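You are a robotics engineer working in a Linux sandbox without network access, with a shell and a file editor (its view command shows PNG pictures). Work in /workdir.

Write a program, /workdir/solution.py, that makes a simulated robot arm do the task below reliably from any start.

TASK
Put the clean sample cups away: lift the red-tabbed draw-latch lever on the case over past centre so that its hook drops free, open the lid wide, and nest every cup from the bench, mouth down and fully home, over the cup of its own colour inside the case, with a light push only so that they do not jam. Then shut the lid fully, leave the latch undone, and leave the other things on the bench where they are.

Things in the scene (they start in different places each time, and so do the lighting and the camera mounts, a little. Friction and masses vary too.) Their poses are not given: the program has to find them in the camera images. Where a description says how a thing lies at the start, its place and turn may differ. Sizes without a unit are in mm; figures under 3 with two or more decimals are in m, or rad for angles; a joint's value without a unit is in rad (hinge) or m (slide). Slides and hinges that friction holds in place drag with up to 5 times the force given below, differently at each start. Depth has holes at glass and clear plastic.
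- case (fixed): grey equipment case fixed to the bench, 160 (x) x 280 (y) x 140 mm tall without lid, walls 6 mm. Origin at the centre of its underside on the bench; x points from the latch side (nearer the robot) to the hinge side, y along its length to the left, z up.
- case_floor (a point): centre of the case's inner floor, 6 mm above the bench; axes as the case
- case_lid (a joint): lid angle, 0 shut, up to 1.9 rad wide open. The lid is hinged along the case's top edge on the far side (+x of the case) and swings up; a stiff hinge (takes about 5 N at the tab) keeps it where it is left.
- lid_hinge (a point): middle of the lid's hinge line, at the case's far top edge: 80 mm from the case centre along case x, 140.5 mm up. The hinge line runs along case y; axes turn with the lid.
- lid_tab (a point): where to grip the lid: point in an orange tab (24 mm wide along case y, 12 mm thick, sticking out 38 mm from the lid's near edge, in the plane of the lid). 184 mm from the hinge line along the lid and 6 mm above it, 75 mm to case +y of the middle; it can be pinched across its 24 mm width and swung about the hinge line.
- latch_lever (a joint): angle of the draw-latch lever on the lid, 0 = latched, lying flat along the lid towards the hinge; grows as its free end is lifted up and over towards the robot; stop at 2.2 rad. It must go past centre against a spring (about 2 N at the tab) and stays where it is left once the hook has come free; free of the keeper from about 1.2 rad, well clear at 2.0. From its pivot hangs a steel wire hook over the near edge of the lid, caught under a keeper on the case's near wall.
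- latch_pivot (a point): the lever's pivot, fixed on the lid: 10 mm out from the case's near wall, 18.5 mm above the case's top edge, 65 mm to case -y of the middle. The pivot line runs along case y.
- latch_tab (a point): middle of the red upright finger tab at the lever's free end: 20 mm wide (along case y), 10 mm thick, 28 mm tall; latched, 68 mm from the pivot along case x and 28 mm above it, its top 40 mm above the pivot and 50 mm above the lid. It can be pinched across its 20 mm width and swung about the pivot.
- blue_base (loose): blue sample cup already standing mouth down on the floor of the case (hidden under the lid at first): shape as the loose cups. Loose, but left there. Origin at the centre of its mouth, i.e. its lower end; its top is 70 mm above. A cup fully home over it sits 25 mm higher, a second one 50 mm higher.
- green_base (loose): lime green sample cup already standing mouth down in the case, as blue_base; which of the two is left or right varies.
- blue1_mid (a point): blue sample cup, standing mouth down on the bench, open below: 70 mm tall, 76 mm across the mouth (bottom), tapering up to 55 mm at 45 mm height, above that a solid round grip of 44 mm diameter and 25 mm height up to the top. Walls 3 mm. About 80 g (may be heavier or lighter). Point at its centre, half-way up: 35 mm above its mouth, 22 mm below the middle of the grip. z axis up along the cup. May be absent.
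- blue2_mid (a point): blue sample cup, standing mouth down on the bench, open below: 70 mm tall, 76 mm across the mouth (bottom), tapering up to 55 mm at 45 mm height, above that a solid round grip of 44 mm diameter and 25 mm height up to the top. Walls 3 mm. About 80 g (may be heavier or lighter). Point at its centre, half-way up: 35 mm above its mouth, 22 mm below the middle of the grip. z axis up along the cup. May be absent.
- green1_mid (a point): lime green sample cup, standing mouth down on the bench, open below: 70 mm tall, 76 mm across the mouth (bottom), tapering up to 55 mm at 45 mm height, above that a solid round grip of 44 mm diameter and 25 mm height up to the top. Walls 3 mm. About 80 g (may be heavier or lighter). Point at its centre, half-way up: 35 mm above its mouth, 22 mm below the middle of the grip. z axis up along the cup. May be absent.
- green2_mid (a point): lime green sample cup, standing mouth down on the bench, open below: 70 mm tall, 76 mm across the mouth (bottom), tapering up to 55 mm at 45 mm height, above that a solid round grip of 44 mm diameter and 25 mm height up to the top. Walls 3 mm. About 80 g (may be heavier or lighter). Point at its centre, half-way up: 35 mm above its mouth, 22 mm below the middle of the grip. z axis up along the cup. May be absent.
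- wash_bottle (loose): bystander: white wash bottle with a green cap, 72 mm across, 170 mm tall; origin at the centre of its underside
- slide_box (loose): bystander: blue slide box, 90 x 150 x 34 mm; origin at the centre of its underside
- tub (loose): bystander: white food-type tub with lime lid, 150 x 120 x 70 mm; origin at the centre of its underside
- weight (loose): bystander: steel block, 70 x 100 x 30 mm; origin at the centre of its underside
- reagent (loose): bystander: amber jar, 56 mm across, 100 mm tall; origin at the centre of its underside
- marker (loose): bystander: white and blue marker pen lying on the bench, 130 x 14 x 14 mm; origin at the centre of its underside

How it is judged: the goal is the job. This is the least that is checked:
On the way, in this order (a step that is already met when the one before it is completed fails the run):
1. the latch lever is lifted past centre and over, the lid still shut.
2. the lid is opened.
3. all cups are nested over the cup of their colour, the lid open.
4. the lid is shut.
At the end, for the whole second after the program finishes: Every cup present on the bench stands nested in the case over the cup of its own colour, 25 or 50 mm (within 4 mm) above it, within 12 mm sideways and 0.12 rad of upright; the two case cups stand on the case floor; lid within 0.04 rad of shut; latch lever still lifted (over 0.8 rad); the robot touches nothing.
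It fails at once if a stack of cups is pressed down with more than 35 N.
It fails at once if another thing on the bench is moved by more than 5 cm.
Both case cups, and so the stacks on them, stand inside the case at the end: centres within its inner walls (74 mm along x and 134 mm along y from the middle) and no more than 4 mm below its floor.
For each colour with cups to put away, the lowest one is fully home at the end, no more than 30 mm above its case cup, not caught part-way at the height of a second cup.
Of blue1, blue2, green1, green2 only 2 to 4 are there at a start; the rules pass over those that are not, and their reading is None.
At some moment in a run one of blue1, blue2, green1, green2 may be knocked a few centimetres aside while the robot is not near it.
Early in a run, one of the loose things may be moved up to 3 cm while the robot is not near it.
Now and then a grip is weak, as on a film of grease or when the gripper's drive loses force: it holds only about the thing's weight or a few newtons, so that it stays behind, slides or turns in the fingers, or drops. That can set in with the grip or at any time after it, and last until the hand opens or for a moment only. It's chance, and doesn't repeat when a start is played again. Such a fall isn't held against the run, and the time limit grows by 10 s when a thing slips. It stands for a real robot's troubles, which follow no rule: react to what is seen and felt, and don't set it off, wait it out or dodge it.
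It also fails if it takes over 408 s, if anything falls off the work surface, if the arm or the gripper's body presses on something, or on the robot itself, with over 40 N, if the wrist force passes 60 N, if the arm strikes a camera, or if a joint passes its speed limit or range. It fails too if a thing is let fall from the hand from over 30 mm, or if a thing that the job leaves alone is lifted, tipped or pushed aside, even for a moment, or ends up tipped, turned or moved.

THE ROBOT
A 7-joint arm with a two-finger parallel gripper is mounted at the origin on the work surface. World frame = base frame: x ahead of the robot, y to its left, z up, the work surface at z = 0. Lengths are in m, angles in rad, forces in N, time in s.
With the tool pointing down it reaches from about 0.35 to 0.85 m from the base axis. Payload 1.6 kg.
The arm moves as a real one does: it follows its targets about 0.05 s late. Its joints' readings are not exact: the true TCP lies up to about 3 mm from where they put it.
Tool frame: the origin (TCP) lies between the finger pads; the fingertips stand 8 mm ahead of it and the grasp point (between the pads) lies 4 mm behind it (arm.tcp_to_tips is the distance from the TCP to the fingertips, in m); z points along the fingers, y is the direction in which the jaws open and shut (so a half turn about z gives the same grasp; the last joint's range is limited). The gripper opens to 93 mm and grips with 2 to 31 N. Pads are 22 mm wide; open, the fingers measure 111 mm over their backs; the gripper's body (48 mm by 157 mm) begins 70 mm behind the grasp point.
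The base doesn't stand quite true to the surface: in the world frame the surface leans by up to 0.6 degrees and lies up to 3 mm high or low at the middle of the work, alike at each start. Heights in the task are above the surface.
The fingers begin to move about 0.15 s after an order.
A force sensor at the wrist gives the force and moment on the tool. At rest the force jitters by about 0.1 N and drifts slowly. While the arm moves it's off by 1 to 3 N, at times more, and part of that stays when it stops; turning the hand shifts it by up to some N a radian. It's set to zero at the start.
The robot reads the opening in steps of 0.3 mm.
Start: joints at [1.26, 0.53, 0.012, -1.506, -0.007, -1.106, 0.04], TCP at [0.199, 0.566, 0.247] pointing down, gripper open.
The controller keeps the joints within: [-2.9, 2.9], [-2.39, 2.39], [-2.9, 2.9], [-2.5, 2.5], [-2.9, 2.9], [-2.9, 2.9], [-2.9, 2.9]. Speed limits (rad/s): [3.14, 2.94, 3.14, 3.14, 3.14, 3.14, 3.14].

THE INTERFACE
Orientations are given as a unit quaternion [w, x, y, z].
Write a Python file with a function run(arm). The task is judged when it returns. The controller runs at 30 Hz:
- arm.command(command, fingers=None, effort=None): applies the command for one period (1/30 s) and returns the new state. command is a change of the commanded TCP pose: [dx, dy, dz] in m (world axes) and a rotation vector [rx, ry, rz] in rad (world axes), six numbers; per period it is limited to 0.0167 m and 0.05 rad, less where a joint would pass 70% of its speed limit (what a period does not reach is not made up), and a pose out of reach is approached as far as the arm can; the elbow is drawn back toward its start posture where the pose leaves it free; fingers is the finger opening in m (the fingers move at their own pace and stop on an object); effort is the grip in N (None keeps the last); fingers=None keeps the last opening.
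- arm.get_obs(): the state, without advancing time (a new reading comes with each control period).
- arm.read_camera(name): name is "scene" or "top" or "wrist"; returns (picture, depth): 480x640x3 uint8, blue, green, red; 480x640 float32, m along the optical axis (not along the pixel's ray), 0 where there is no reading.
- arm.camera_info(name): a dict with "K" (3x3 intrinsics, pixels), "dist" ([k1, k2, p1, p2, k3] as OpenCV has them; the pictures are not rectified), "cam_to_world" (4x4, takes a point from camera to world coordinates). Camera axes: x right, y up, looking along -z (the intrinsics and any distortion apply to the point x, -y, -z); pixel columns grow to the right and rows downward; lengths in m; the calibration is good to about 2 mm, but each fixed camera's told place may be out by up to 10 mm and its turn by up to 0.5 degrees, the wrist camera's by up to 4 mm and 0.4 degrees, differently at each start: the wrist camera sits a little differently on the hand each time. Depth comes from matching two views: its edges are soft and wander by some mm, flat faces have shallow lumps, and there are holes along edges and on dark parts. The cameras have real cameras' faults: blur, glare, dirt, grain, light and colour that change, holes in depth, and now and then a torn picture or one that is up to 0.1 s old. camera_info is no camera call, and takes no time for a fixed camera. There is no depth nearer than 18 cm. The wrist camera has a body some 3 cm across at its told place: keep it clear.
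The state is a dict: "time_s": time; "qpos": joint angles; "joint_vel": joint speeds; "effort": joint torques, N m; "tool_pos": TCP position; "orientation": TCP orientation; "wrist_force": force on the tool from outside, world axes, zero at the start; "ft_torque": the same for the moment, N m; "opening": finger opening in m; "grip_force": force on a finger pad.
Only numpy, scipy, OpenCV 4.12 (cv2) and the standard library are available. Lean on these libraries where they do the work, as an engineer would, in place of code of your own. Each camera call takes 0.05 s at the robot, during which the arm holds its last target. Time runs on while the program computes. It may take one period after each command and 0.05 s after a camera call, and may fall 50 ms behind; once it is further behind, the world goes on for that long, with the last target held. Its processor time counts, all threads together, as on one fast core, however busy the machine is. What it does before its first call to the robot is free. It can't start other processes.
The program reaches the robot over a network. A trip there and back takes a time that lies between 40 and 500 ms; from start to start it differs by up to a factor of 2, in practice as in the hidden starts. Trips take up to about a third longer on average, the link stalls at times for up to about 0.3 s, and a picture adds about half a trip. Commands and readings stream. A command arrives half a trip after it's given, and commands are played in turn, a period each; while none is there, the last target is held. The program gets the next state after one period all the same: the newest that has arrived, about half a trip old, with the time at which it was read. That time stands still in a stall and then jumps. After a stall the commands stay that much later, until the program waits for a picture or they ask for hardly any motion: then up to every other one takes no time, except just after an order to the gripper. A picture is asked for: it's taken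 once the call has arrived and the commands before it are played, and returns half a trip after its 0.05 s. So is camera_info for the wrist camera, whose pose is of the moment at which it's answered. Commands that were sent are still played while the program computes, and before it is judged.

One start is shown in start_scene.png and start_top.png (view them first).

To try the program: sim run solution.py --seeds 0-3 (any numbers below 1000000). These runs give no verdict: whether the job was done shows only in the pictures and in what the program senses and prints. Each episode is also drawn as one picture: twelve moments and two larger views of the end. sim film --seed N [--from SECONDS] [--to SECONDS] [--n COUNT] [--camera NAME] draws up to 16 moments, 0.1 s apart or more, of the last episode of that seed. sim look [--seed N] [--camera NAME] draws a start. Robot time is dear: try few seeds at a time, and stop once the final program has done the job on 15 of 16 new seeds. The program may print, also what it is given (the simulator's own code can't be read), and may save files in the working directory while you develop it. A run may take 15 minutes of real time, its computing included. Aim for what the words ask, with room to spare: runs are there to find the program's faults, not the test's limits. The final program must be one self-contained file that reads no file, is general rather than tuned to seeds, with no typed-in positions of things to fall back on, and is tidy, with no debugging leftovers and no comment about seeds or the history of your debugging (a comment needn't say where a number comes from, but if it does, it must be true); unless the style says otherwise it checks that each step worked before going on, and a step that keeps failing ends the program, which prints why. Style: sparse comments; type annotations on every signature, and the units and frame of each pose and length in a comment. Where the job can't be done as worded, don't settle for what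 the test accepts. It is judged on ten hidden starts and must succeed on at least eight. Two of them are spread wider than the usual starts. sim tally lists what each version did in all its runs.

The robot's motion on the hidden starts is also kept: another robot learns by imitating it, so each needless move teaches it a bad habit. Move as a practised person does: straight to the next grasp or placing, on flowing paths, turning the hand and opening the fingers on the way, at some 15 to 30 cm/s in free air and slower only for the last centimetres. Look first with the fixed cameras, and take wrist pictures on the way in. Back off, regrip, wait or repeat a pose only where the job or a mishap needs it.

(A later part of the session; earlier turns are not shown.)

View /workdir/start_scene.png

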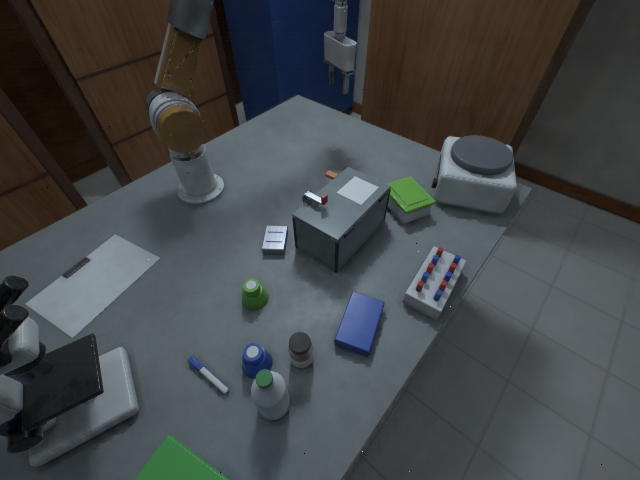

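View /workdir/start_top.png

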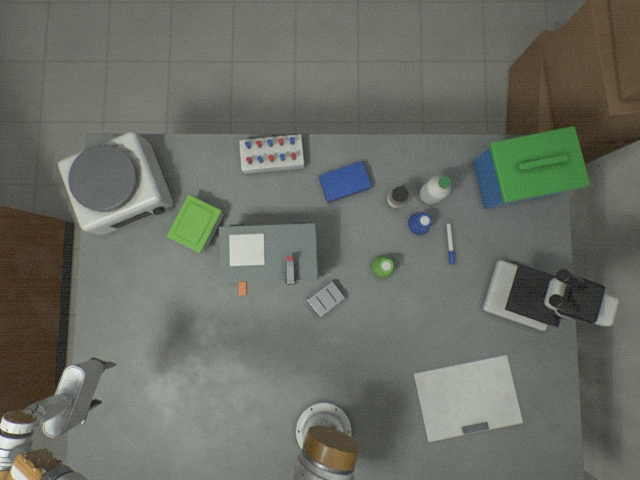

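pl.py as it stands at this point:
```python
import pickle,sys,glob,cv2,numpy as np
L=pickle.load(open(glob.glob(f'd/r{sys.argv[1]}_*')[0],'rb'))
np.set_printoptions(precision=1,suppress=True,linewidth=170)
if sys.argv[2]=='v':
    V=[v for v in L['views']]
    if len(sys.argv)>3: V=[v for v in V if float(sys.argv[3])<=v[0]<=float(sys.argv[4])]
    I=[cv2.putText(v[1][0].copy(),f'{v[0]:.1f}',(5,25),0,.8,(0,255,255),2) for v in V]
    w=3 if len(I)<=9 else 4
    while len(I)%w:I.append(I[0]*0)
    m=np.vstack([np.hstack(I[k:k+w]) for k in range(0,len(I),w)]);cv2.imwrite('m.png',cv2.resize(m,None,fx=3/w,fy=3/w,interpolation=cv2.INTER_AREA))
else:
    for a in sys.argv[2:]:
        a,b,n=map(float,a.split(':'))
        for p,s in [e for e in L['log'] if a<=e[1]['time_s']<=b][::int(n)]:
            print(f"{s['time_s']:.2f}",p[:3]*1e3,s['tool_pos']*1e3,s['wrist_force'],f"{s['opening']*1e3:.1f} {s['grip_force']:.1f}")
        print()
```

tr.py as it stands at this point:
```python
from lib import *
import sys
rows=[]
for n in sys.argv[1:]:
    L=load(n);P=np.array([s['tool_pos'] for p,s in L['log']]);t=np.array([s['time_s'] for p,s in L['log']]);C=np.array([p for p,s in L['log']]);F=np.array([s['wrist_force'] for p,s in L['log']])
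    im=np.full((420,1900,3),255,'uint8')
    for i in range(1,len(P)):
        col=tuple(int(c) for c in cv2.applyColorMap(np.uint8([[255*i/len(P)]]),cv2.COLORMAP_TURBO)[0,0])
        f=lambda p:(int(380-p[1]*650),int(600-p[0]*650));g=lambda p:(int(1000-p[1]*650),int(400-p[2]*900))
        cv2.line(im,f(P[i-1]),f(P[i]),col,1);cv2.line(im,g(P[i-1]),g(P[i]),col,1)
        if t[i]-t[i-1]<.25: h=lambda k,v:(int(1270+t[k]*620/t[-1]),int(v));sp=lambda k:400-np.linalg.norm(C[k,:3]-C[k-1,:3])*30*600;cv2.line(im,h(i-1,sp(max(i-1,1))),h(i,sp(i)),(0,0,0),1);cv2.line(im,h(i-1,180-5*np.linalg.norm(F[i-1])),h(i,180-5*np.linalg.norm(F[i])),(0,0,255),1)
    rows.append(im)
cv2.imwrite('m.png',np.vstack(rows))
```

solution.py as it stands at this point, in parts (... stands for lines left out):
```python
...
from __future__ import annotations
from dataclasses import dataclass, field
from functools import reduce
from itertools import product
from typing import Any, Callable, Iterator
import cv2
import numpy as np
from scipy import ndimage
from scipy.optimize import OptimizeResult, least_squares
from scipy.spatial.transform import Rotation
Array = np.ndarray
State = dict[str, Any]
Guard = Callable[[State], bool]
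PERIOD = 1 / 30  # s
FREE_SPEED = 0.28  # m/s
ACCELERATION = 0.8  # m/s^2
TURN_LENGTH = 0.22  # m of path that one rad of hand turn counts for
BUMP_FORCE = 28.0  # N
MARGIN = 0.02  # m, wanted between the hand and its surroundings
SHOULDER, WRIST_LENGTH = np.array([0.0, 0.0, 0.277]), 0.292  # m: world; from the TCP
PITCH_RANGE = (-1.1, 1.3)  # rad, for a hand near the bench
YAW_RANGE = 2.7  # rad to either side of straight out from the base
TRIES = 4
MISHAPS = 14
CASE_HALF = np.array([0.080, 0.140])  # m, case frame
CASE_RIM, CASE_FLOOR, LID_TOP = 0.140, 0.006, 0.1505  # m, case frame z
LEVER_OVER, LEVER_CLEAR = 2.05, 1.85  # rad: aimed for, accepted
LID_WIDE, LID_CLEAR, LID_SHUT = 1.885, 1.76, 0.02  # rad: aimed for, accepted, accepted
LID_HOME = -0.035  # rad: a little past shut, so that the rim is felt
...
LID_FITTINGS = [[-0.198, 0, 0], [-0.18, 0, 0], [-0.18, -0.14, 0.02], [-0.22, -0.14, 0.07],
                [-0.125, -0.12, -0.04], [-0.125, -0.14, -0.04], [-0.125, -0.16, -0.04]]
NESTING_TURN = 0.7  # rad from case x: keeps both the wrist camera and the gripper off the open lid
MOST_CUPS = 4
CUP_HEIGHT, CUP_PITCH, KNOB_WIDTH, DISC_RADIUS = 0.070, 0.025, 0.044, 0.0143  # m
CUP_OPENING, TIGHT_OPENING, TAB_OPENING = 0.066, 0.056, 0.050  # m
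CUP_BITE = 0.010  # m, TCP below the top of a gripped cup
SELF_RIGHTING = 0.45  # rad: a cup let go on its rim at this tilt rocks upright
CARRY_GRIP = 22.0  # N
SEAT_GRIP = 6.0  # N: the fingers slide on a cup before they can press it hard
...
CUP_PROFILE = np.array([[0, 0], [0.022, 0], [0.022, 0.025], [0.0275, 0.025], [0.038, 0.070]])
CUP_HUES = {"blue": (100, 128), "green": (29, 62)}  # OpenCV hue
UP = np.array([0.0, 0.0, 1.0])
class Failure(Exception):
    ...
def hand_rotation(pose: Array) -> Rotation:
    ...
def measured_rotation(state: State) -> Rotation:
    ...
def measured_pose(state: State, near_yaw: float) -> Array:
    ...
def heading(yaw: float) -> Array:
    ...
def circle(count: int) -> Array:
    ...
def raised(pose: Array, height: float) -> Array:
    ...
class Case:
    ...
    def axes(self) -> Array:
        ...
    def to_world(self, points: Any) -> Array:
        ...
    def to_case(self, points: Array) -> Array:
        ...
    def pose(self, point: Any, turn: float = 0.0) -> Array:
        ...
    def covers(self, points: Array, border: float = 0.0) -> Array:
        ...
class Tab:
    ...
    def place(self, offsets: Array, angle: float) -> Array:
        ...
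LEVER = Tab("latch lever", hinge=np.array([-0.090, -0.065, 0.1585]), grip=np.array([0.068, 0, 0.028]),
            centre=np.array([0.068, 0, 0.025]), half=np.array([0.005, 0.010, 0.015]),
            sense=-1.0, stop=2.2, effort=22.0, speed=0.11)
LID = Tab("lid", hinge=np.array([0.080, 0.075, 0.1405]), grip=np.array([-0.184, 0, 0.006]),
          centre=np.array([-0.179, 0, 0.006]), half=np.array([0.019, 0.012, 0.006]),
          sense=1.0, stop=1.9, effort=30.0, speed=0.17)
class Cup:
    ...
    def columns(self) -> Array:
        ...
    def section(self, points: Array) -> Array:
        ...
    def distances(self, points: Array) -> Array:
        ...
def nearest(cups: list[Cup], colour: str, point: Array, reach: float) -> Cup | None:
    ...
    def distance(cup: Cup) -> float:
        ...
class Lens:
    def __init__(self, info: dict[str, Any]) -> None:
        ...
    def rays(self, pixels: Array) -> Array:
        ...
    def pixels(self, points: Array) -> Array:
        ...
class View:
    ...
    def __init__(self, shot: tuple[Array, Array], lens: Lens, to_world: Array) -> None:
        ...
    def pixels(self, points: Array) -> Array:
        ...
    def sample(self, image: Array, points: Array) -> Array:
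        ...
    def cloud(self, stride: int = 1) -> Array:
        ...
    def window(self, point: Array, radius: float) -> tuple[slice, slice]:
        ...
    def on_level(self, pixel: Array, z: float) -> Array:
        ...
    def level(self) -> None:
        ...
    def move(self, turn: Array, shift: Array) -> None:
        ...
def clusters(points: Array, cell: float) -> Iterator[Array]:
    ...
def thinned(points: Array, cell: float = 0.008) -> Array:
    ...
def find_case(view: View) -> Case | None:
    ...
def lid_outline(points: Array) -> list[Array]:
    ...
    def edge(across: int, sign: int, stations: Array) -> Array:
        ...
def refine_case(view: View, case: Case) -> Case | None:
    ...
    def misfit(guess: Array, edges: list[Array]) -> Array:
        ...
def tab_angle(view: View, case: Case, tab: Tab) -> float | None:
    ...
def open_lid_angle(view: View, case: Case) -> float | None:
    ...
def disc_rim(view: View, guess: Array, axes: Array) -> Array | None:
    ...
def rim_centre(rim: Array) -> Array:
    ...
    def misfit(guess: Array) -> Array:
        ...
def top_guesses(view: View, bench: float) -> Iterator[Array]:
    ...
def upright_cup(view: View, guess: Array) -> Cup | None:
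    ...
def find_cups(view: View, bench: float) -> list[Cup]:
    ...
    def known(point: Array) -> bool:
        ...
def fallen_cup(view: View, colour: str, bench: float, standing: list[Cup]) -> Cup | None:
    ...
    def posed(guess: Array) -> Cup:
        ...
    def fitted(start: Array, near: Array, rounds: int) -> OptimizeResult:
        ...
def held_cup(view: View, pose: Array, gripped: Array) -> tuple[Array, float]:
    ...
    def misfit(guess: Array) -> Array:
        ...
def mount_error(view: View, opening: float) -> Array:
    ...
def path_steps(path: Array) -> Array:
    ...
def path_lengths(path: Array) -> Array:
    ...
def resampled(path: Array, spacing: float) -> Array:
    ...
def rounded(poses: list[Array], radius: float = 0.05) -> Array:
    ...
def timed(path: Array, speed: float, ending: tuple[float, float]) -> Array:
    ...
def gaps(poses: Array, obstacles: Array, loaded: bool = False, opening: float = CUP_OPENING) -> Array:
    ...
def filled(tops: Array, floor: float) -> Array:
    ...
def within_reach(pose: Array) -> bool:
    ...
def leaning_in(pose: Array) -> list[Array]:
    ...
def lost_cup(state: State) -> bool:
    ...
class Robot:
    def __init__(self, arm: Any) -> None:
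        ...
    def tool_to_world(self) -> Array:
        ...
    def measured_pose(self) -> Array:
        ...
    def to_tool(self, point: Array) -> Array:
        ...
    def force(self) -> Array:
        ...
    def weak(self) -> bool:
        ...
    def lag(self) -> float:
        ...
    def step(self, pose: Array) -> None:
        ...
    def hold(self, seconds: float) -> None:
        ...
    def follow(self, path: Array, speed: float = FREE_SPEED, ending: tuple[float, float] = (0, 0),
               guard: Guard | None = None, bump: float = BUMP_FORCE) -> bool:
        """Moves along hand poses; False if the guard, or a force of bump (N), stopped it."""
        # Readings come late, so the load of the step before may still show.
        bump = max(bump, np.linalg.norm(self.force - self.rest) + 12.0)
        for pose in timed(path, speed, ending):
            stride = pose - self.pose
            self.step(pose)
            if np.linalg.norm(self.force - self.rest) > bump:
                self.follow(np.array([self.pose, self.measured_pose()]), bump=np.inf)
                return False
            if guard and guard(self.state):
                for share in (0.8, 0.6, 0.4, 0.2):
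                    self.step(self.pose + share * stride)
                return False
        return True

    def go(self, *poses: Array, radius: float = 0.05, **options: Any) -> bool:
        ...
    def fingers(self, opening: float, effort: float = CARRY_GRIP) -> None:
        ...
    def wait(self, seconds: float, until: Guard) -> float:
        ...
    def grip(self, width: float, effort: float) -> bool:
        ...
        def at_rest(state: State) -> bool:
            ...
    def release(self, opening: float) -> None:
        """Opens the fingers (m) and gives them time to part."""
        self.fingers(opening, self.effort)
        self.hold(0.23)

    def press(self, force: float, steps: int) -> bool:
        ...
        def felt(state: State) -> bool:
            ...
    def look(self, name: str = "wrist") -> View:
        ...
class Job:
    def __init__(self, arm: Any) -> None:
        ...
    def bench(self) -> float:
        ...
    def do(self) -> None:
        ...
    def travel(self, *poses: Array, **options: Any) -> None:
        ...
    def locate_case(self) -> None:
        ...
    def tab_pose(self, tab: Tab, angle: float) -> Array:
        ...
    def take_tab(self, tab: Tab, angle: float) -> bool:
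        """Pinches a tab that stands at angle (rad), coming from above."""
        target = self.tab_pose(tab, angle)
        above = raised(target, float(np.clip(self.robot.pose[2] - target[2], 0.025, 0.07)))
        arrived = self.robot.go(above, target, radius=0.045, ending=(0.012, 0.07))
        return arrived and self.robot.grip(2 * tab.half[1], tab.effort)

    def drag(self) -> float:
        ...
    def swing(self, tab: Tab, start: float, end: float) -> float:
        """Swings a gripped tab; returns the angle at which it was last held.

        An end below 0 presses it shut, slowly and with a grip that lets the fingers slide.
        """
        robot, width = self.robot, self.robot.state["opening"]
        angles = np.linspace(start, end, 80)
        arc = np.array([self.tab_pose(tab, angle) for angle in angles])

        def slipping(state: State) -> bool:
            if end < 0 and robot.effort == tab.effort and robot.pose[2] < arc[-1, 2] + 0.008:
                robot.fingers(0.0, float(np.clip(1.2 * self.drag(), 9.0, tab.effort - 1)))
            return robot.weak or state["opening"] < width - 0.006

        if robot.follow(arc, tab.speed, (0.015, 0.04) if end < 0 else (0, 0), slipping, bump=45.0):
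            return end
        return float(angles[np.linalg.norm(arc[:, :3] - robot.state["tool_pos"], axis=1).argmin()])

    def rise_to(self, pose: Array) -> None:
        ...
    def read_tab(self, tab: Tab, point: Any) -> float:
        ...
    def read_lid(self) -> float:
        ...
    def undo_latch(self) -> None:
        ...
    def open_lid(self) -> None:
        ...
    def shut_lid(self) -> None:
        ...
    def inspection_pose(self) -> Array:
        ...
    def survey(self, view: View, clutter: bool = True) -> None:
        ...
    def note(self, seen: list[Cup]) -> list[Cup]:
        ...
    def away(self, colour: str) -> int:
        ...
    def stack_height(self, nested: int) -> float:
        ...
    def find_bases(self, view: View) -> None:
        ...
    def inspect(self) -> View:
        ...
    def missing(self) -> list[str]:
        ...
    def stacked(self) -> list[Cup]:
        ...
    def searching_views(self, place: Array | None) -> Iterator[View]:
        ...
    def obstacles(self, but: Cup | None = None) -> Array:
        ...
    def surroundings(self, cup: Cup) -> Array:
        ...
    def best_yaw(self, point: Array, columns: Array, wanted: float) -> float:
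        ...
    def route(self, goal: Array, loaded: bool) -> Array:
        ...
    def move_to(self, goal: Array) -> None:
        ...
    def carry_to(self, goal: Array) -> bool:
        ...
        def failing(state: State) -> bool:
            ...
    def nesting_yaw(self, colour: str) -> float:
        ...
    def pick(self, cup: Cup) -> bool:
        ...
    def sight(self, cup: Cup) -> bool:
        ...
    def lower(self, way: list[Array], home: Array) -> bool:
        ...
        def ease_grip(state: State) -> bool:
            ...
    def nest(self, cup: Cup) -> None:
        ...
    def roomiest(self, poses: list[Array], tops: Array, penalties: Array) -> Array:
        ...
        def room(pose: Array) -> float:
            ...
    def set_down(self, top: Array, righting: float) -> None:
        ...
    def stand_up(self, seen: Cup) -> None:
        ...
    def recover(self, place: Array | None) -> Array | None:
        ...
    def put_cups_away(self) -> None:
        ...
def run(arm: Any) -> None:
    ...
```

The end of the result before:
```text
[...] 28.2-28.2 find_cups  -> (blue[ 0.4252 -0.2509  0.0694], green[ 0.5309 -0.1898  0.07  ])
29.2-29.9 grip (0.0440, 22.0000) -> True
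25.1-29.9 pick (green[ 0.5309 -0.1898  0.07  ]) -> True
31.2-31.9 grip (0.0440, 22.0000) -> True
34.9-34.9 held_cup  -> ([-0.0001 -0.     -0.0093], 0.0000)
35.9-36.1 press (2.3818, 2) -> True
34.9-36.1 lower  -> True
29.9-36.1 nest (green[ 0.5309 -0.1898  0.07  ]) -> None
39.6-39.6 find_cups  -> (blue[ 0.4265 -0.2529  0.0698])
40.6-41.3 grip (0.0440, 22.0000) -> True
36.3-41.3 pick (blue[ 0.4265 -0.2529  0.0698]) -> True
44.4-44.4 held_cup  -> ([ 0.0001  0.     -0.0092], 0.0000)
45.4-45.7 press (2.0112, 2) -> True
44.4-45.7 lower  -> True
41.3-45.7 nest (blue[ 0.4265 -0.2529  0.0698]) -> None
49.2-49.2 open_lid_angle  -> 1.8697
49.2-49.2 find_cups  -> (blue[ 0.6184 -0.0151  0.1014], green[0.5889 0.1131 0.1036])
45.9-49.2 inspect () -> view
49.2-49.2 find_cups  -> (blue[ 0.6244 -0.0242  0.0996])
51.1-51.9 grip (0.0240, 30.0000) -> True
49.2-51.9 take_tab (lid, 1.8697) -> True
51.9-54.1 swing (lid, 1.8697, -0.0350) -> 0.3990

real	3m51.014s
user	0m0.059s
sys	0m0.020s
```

```bash
cd /workdir; python3 pl.py 20 6.3:9:2; python3 pl.py 21 53.4:57:2 7.5:9:2 16.4:17.8:2
```

View /workdir/pics/film_23_1.png

```text
6.32 [583.6  84.  182.3] [583.7  81.4 182.6] [ 4.  -6.9 -1.1] 19.8 22.0
6.38 [583.1  84.  183.4] [583.8  81.4 182.5] [ 4.  -7.4 -1. ] 19.8 22.0
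6.45 [581.6  84.2 186.6] [583.8  81.4 182.6] [ 3.9 -7.3 -0.9] 19.8 22.0
6.52 [578.6  84.5 191.9] [583.7  81.4 182.6] [ 3.8 -7.  -0.8] 19.8 22.0
6.57 [574.7  84.9 197.8] [583.7  81.4 182.5] [ 3.9 -6.9 -0.8] 19.8 22.0
6.64 [570.   85.3 203.5] [583.7  81.4 182.6] [ 3.9 -7.1 -1.1] 19.8 22.0
6.70 [564.9  85.8 208.7] [583.7  81.4 182.7] [ 5.3 -7.1 -3.3] 19.8 22.0
6.78 [559.3  86.4 213.3] [583.3  81.5 183.7] [ 6.2 -7.7 -6.1] 19.8 22.0
6.84 [553.2  87.  217.3] [581.5  81.6 187. ] [ 4.4 -3.9 -2. ] 20.7 0.8
6.92 [548.9  87.4 220. ] [577.1  81.9 193.5] [ 4.4 -5.7 -4. ] 20.4 2.0
6.96 [547.   87.6 221.2] [574.   82.4 197.6] [ 3.9 -5.4 -4.2] 20.7 2.0
7.03 [547.   87.6 221.2] [568.8  83.4 204.1] [ 3.8 -5.6 -4. ] 21.8 2.0
7.12 [547.   87.6 221.2] [561.4  85.1 211.9] [ 2.2 -6.1 -3.5] 23.8 2.0
7.18 [547.   87.6 221.2] [555.6  86.4 216.5] [ 2.1 -5.  -2.9] 25.5 2.0
7.24 [547.   87.6 221.3] [550.6  87.4 219.7] [ 2.3 -5.3 -2.9] 26.7 2.0
7.32 [547.   87.6 222.5] [546.1  85.7 222.6] [ -2.2 -38.5  -5.1] 19.8 25.1
7.37 [546.8  87.2 222.5] [545.4  84.9 222.9] [  2.7 -12.5  -3.1] 19.8 22.1
7.45 [546.5  86.5 222.5] [545.7  84.8 222.7] [  1.5 -11.9   1.7] 19.8 22.1
7.52 [546.2  85.8 222.6] [546.4  87.5 222.3] [ 4.  -1.  -0.1] 30.1 0.0
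7.58 [546.1  85.7 222.6] [546.8  90.2 222.1] [ 3.8 -1.6 -0.1] 44.2 0.0

53.40 [532.7 110.7 253.3] [590.3 118.6 302. ] [ 0.5 -6.   4.6] 23.8 30.1
53.48 [526.  109.5 244.3] [578.2 116.4 295.1] [-0.5 -5.5  6.7] 23.8 30.1
53.54 [519.8 108.5 234.9] [570.  115.  289.6] [-1.1 -5.2  7.5] 23.8 30.1
53.61 [514.2 107.5 225.1] [560.9 113.4 282.7] [-2.6 -6.7  9.3] 23.8 30.1
53.68 [509.3 106.6 214.9] [551.  111.7 274.3] [-3.5 -6.1 10.6] 23.8 30.1
53.75 [504.9 105.9 204.5] [542.7 110.2 266. ] [-7.  -5.9 10.8] 23.8 30.1
53.81 [501.2 105.3 193.8] [535.9 109.  258.4] [-7.3 -6.9 10.2] 23.8 30.1
53.88 [498.2 104.7 182.9] [528.6 107.7 249.2] [-7.3 -8.2 10.5] 23.8 30.0
53.96 [495.9 104.3 172.1] [521.1 107.2 236.9] [-2.4 -3.4  4.3] 25.8 1.9
54.02 [494.3 104.1 164.7] [515.6 106.9 227. ] [-4.3 -4.3  4.2] 27.0 2.0
54.09 [493.7 103.9 161.5] [510.5 106.2 216.8] [-4.  -5.8  4.2] 27.3 2.0
54.15 [493.7 103.9 161.5] [506.7 105.4 207.7] [-4.3 -5.2  4. ] 27.3 2.0
54.23 [493.7 103.9 161.5] [502.4 104.7 195.5] [-5.1 -3.8  5.1] 27.0 2.0
54.29 [493.7 103.9 161.5] [499.2 103.9 184.6] [-5.4 -4.5  4.9] 26.1 2.0
54.36 [493.7 103.9 161.6] [496.4 103.2 173.7] [-4.5 -4.8  3.4] 25.8 2.0
54.42 [493.7 103.9 162.8] [494.2 102.9 165.9] [-4.5 -5.4  3.8] 26.1 2.0
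54.49 [493.7 103.9 164.1] [493.  101.3 161. ] [-6.1 -6.8  4.2] 23.0 30.0
54.55 [493.7 103.3 163.7] [492.9 101.4 160.7] [-6.9 -9.9  1.3] 23.0 30.0
54.62 [493.6 102.6 163.2] [492.9 102.  160.9] [-5.6 -0.8 -0.3] 25.3 0.0
54.64 [493.6 102.2 162.9] [493.  102.9 160.9] [-5.6 -1.2 -0.2] 29.6 0.0

7.50 [550.8 -28.3 226.6] [588.5 -23.7 200.6] [-2.5 -7.1 -4.8] 19.8 22.0
7.56 [543.7 -29.5 228.3] [583.9 -24.5 205.9] [-3.5 -8.1 -6.2] 19.8 22.0
7.63 [536.6 -30.7 229.3] [577.8 -25.6 211.9] [-3.5 -8.5 -6.2] 19.8 22.0
7.71 [529.4 -32.  229.5] [571.3 -26.8 216.9] [-3.  -8.4 -5.8] 19.8 22.0
7.78 [522.2 -33.2 229.1] [565.2 -27.9 220.8] [-3.1 -8.8 -5.2] 19.8 22.0
7.83 [515.1 -34.4 227.9] [559.5 -28.9 223.7] [-3.6 -8.2 -4.5] 19.8 22.0
7.86 [508.2 -35.6 226. ] [556.9 -29.4 224.8] [-3.3 -8.6 -5.9] 19.8 22.0
7.97 [501.4 -36.8 223.4] [545.9 -31.4 228.3] [-1.4 -8.3 -3.3] 19.8 22.0
8.03 [495.5 -37.8 220.6] [538.8 -31.7 229.7] [-3.7 -3.4 -2.8] 22.4 2.0
8.11 [492.3 -38.4 219.1] [530.9 -32.4 230.3] [-2.9 -3.9 -0.4] 23.8 2.0
8.18 [491.6 -38.5 218.7] [523.7 -33.5 230.1] [-3.1 -4.1  0.6] 24.1 2.0
8.23 [491.6 -38.5 218.7] [517.3 -34.7 229.2] [-3.5 -3.6  0.5] 24.1 2.0
8.31 [491.6 -38.5 218.7] [509.5 -36.  227.4] [-4.1 -3.7  2.5] 24.4 2.0
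8.37 [491.6 -38.5 218.7] [503.5 -36.8 225.3] [-4.5 -4.3  3.5] 24.7 2.0
8.43 [491.6 -38.5 219.2] [497.8 -37.7 222.8] [-4.2 -4.5  2.2] 25.0 2.0
8.47 [491.6 -38.5 221.5] [494.2 -38.2 221.1] [-4.  -4.4  0.6] 25.5 2.0
8.55 [491.7 -38.5 226.8] [491.9 -41.2 219.8] [-1.3 -5.8 -0.7] 19.8 22.0
8.62 [492.2 -38.4 235.6] [491.8 -41.  219.7] [-2.9 -8.9  2.1] 19.8 22.0
8.68 [494.1 -38.1 247.9] [491.7 -40.6 219.5] [-4.7 -1.5 -0. ] 22.1 0.1
8.74 [498.7 -37.3 262.5] [491.2 -38.2 219.1] [-5.4 -0.9 -0.3] 36.2 0.0
8.83 [505.8 -36.  276.7] [491.4 -36.8 218.9] [-5.3 -0.3  0.2] 47.9 0.0
8.91 [514.1 -34.6 287.7] [490.3 -37.1 219.8] [-6.  -0.7 -1.1] 49.7 0.0
8.97 [521.4 -33.3 294.9] [489.8 -37.5 224.1] [-6.  -0.8 -1.3] 49.9 0.0

16.40 [502.8 105.5 198.6] [493.1 101.8 144.8] [-0.8 -6.  -8.4] 23.8 30.0
16.47 [506.8 106.2 209.2] [493.1 101.8 146.7] [  1.5  -6.1 -10.8] 23.8 30.0
16.53 [511.4 107.  219.5] [493.4 101.8 152. ] [  1.6  -5.8 -11.5] 23.8 30.0
16.57 [516.7 107.9 229.5] [493.8 101.9 157.3] [  1.6  -5.5 -11.4] 23.8 30.0
16.66 [522.5 108.9 239.1] [495.6 102.2 171. ] [ -0.   -7.3 -10.9] 23.8 30.0
16.72 [528.9 110.  248.4] [497.4 102.7 181.5] [-4.5 -4.  -4.5] 24.7 2.2
16.78 [533.5 110.8 254.8] [499.7 103.5 193.2] [-6.2 -4.2 -3.9] 24.7 1.7
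16.87 [535.4 111.2 257.6] [505.1 106.1 207.5] [-5.1 -0.5 -0.7] 4.9 0.0
16.93 [535.4 111.2 257.6] [509.3 107.5 216.9] [-4.8 -0.4  0.5] 1.4 0.0
17.00 [535.4 111.2 257.6] [515.1 108.6 228.2] [-5.5 -0.4  0.5] 0.6 0.0
17.07 [535.4 111.2 257.6] [520.7 109.6 237.9] [-6.3 -0.5 -0.5] 0.6 0.0
17.12 [535.4 111.2 257.7] [525.4 110.3 244.9] [-5.5 -0.5 -0.3] 0.6 0.0
17.19 [535.4 111.2 258.9] [532.7 111.7 254.4] [-4.9  0.4 -0.5] 0.6 0.0
17.25 [535.2 111.1 262.5] [536.3 112.3 258.5] [-4.9 -0.4  0.4] 0.6 0.0
17.32 [534.3 111.  269.5] [536.8 112.2 258.9] [-5.1 -0.7 -0.2] 0.6 0.0
17.39 [531.5 110.5 279.7] [535.5 111.8 257.9] [-5.3 -1.  -0.6] 0.9 0.0
17.47 [525.4 109.4 292. ] [535.  111.5 257.4] [-5.3 -0.5 -0.1] 14.6 0.0
17.53 [516.1 107.8 303.7] [534.9 111.4 257.4] [-5.  -0.5 -0. ] 33.0 0.0
17.56 [505.7 106.  312.4] [534.8 111.4 257.4] [-5.3 -0.4 -0.1] 40.2 0.0
17.65 [496.8 104.5 317.6] [533.8 111.1 258.7] [-5.7 -0.8 -0.8] 61.4 0.0
17.73 [490.7 103.4 320.5] [533.2 111.  265.5] [-4.7  0.2 -0.7] 65.1 0.0
17.76 [487.6 102.9 321.8] [532.8 110.9 268.7] [-5.1 -0.2 -0.6] 65.4 0.0
```

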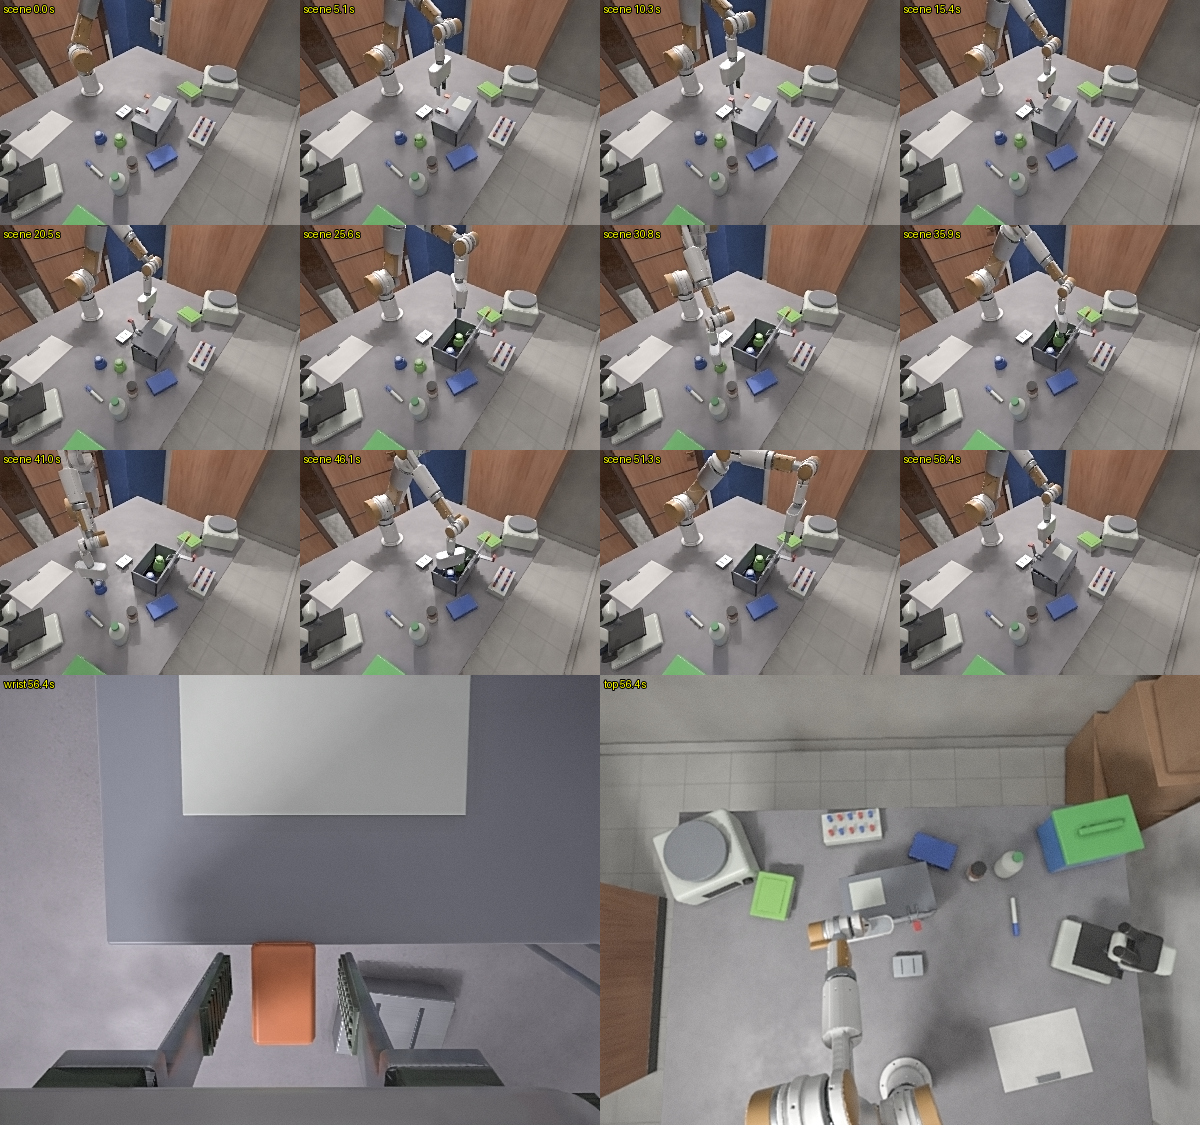

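```bash
cd /workdir; python3 - <<'E'
exec(open('ed.py').read())
rep("        self.fingers(opening, self.effort)\n","        self.fingers(opening, SEAT_GRIP)\n")
rep("""        for pose in timed(path, speed, ending):
""","""        last_free = self.state["time_s"]
        loads: set[float] = set()
        for pose in timed(path, speed, ending):
""".replace('        last_free = self.state["time_s"]\n',"").replace("loads: set[float] = set()","pressed: set[float] = set()  # s: times of the readings in a row that were over the limit"))
rep("""            if np.linalg.norm(self.force - self.rest) > bump:
""","""            over = np.linalg.norm(self.force - self.rest) > bump
            pressed = pressed | {self.state["time_s"]} if over else set()
            if len(pressed) >= 3:
""")
rep("or a force of bump (N), stopped","or a lasting force of bump (N), stopped")
rep("""        return arrived and self.robot.grip(2 * tab.half[1], tab.effort)
""","""        if not (arrived and self.robot.grip(2 * tab.half[1], tab.effort)):
            return False
        # The tab has drawn the hand to its true middle.
        sideways = self.case.axes[:, 1]
        self.case.origin = self.case.origin + sideways * ((self.robot.state["tool_pos"] - target[:3]) @ sideways)
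        return True
""".replace("""        self.case.origin = self.case.origin + sideways * ((self.robot.state["tool_pos"] - target[:3]) @ sideways)
""","""        drawn = (self.robot.state["tool_pos"] - target[:3]) @ sideways  # m
        self.case.origin = self.case.origin + np.clip(drawn, -0.004, 0.004) * sideways
"""))
rep("""        angles = np.linspace(start, end, 80)
        arc = np.array([self.tab_pose(tab, angle) for angle in angles])
""","""        angles = np.linspace(start, end, 40)
        arc = np.array([robot.pose] + [self.tab_pose(tab, angle) for angle in angles[1:]])
""")
save()
E
cat solution.py dbg.py inj3.py > inject.py; time sim run inject.py --seeds 5;  tail -n 200 d/e22_* | grep -v -e best_yaw -e mount| cut -c1-170; python3 tr.py 22
```

View /workdir/m.png

```text
seed 5: ran (60.08 s, 0.08 s of it while the program computed)
  peaks (forces smoothed over 0.04 s; joint_speed as a share of its limit): {'wrist_N': 20.65, 'joint_speed': 0.29}
  printed:
    Done: the cups are nested and the lid is shut.
    d/r22_4143.pkl
seed 5 drawn, picture: /workdir/pics/film_24_5.png
1 run
0.0-0.0 find_case  -> Case(origin=array([0.6059, 0.1476, 0.    ]), yaw=-0.07999999999999918)
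4.5-4.5 refine_case  -> Case(origin=array([ 0.6119,  0.1465, -0.0003]), yaw=-0.09825915953587319)
4.5-4.5 find_cups  -> (green[ 0.444  -0.1815  0.0724], green[ 0.5296 -0.3578  0.0694])
5.6-6.3 grip (0.0200, 22.0000) -> True
4.5-6.3 take_tab (latch lever, 0.0000) -> True
6.3-7.0 swing (latch lever, 0.0000, 2.0500) -> 0.2628
8.7-8.7 tab_angle  -> 0.6460
9.7-10.3 grip (0.0200, 22.0000) -> True
8.7-10.3 take_tab (latch lever, 0.6460) -> True
10.3-11.6 swing (latch lever, 0.6460, 2.0500) -> 2.0500
13.5-13.5 tab_angle  -> 2.0540
14.6-15.2 grip (0.0240, 30.0000) -> True
13.5-15.2 take_tab (lid, 0.0000) -> True
15.2-17.2 swing (lid, 0.0000, 1.8850) -> 1.3050
19.1-19.1 tab_angle  -> 1.1100
20.1-20.9 grip (0.0240, 30.0000) -> True
19.1-20.9 take_tab (lid, 1.1100) -> True
20.9-22.2 swing (lid, 1.1100, 1.8850) -> 1.8850
24.5-24.5 open_lid_angle  -> 1.8722
24.5-24.5 find_cups  -> (green[0.5949 0.0938 0.0754], blue[0.606  0.2079 0.0765])
24.5-24.5 find_cups  -> (green[ 0.4438 -0.1811  0.0748], green[ 0.5295 -0.3575  0.0698], green[0.5998 0.0907 0.077 ], blue[0.6101 0.2055 0.0714])
27.8-27.8 find_cups  -> (green[ 0.5267 -0.3588  0.0662], green[ 0.4419 -0.1823  0.0677])
28.8-29.5 grip (0.0440, 22.0000) -> True
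24.5-29.5 pick (green[ 0.4419 -0.1823  0.0677]) -> True
32.5-32.5 held_cup  -> ([-0.0018 -0.0005 -0.0095], 0.0000)
34.3-34.5 press (2.2684, 2) -> True
33.7-34.5 lower  -> True
29.5-34.5 nest (green[ 0.4419 -0.1823  0.0677]) -> None
38.0-38.0 find_cups  -> (green[ 0.5285 -0.3592  0.0667])
39.0-39.7 grip (0.0440, 22.0000) -> True
34.8-39.7 pick (green[ 0.5285 -0.3592  0.0667]) -> True
43.0-43.0 held_cup  -> ([-0.0008 -0.0006 -0.0093], 0.0000)
44.0-44.2 press (1.8807, 2) -> True
43.0-44.2 lower  -> True
39.7-44.2 nest (green[ 0.5285 -0.3592  0.0667]) -> None
46.4-46.4 open_lid_angle  -> 1.8724
46.4-46.4 find_cups  -> (green[0.5953 0.0963 0.1251], blue[0.6063 0.2077 0.0769])
44.5-46.4 inspect () -> view
46.4-46.4 find_cups  -> (blue[0.6078 0.1925 0.074 ])
48.4-49.1 grip (0.0240, 30.0000) -> True
46.4-49.1 take_tab (lid, 1.8724) -> True
49.1-50.3 swing (lid, 1.8724, -0.0350) -> 1.3344
52.2-52.2 tab_angle  -> 1.4820
53.2-53.9 grip (0.0240, 30.0000) -> True
52.2-53.9 take_tab (lid, 1.4820) -> True
53.9-56.2 swing (lid, 1.4820, -0.0350) -> -0.0350
56.2-56.6 press (8.6331, 4) -> True
58.6-58.6 tab_angle  -> -0.0060

real	3m25.918s
user	0m0.067s
sys	0m0.027s
```

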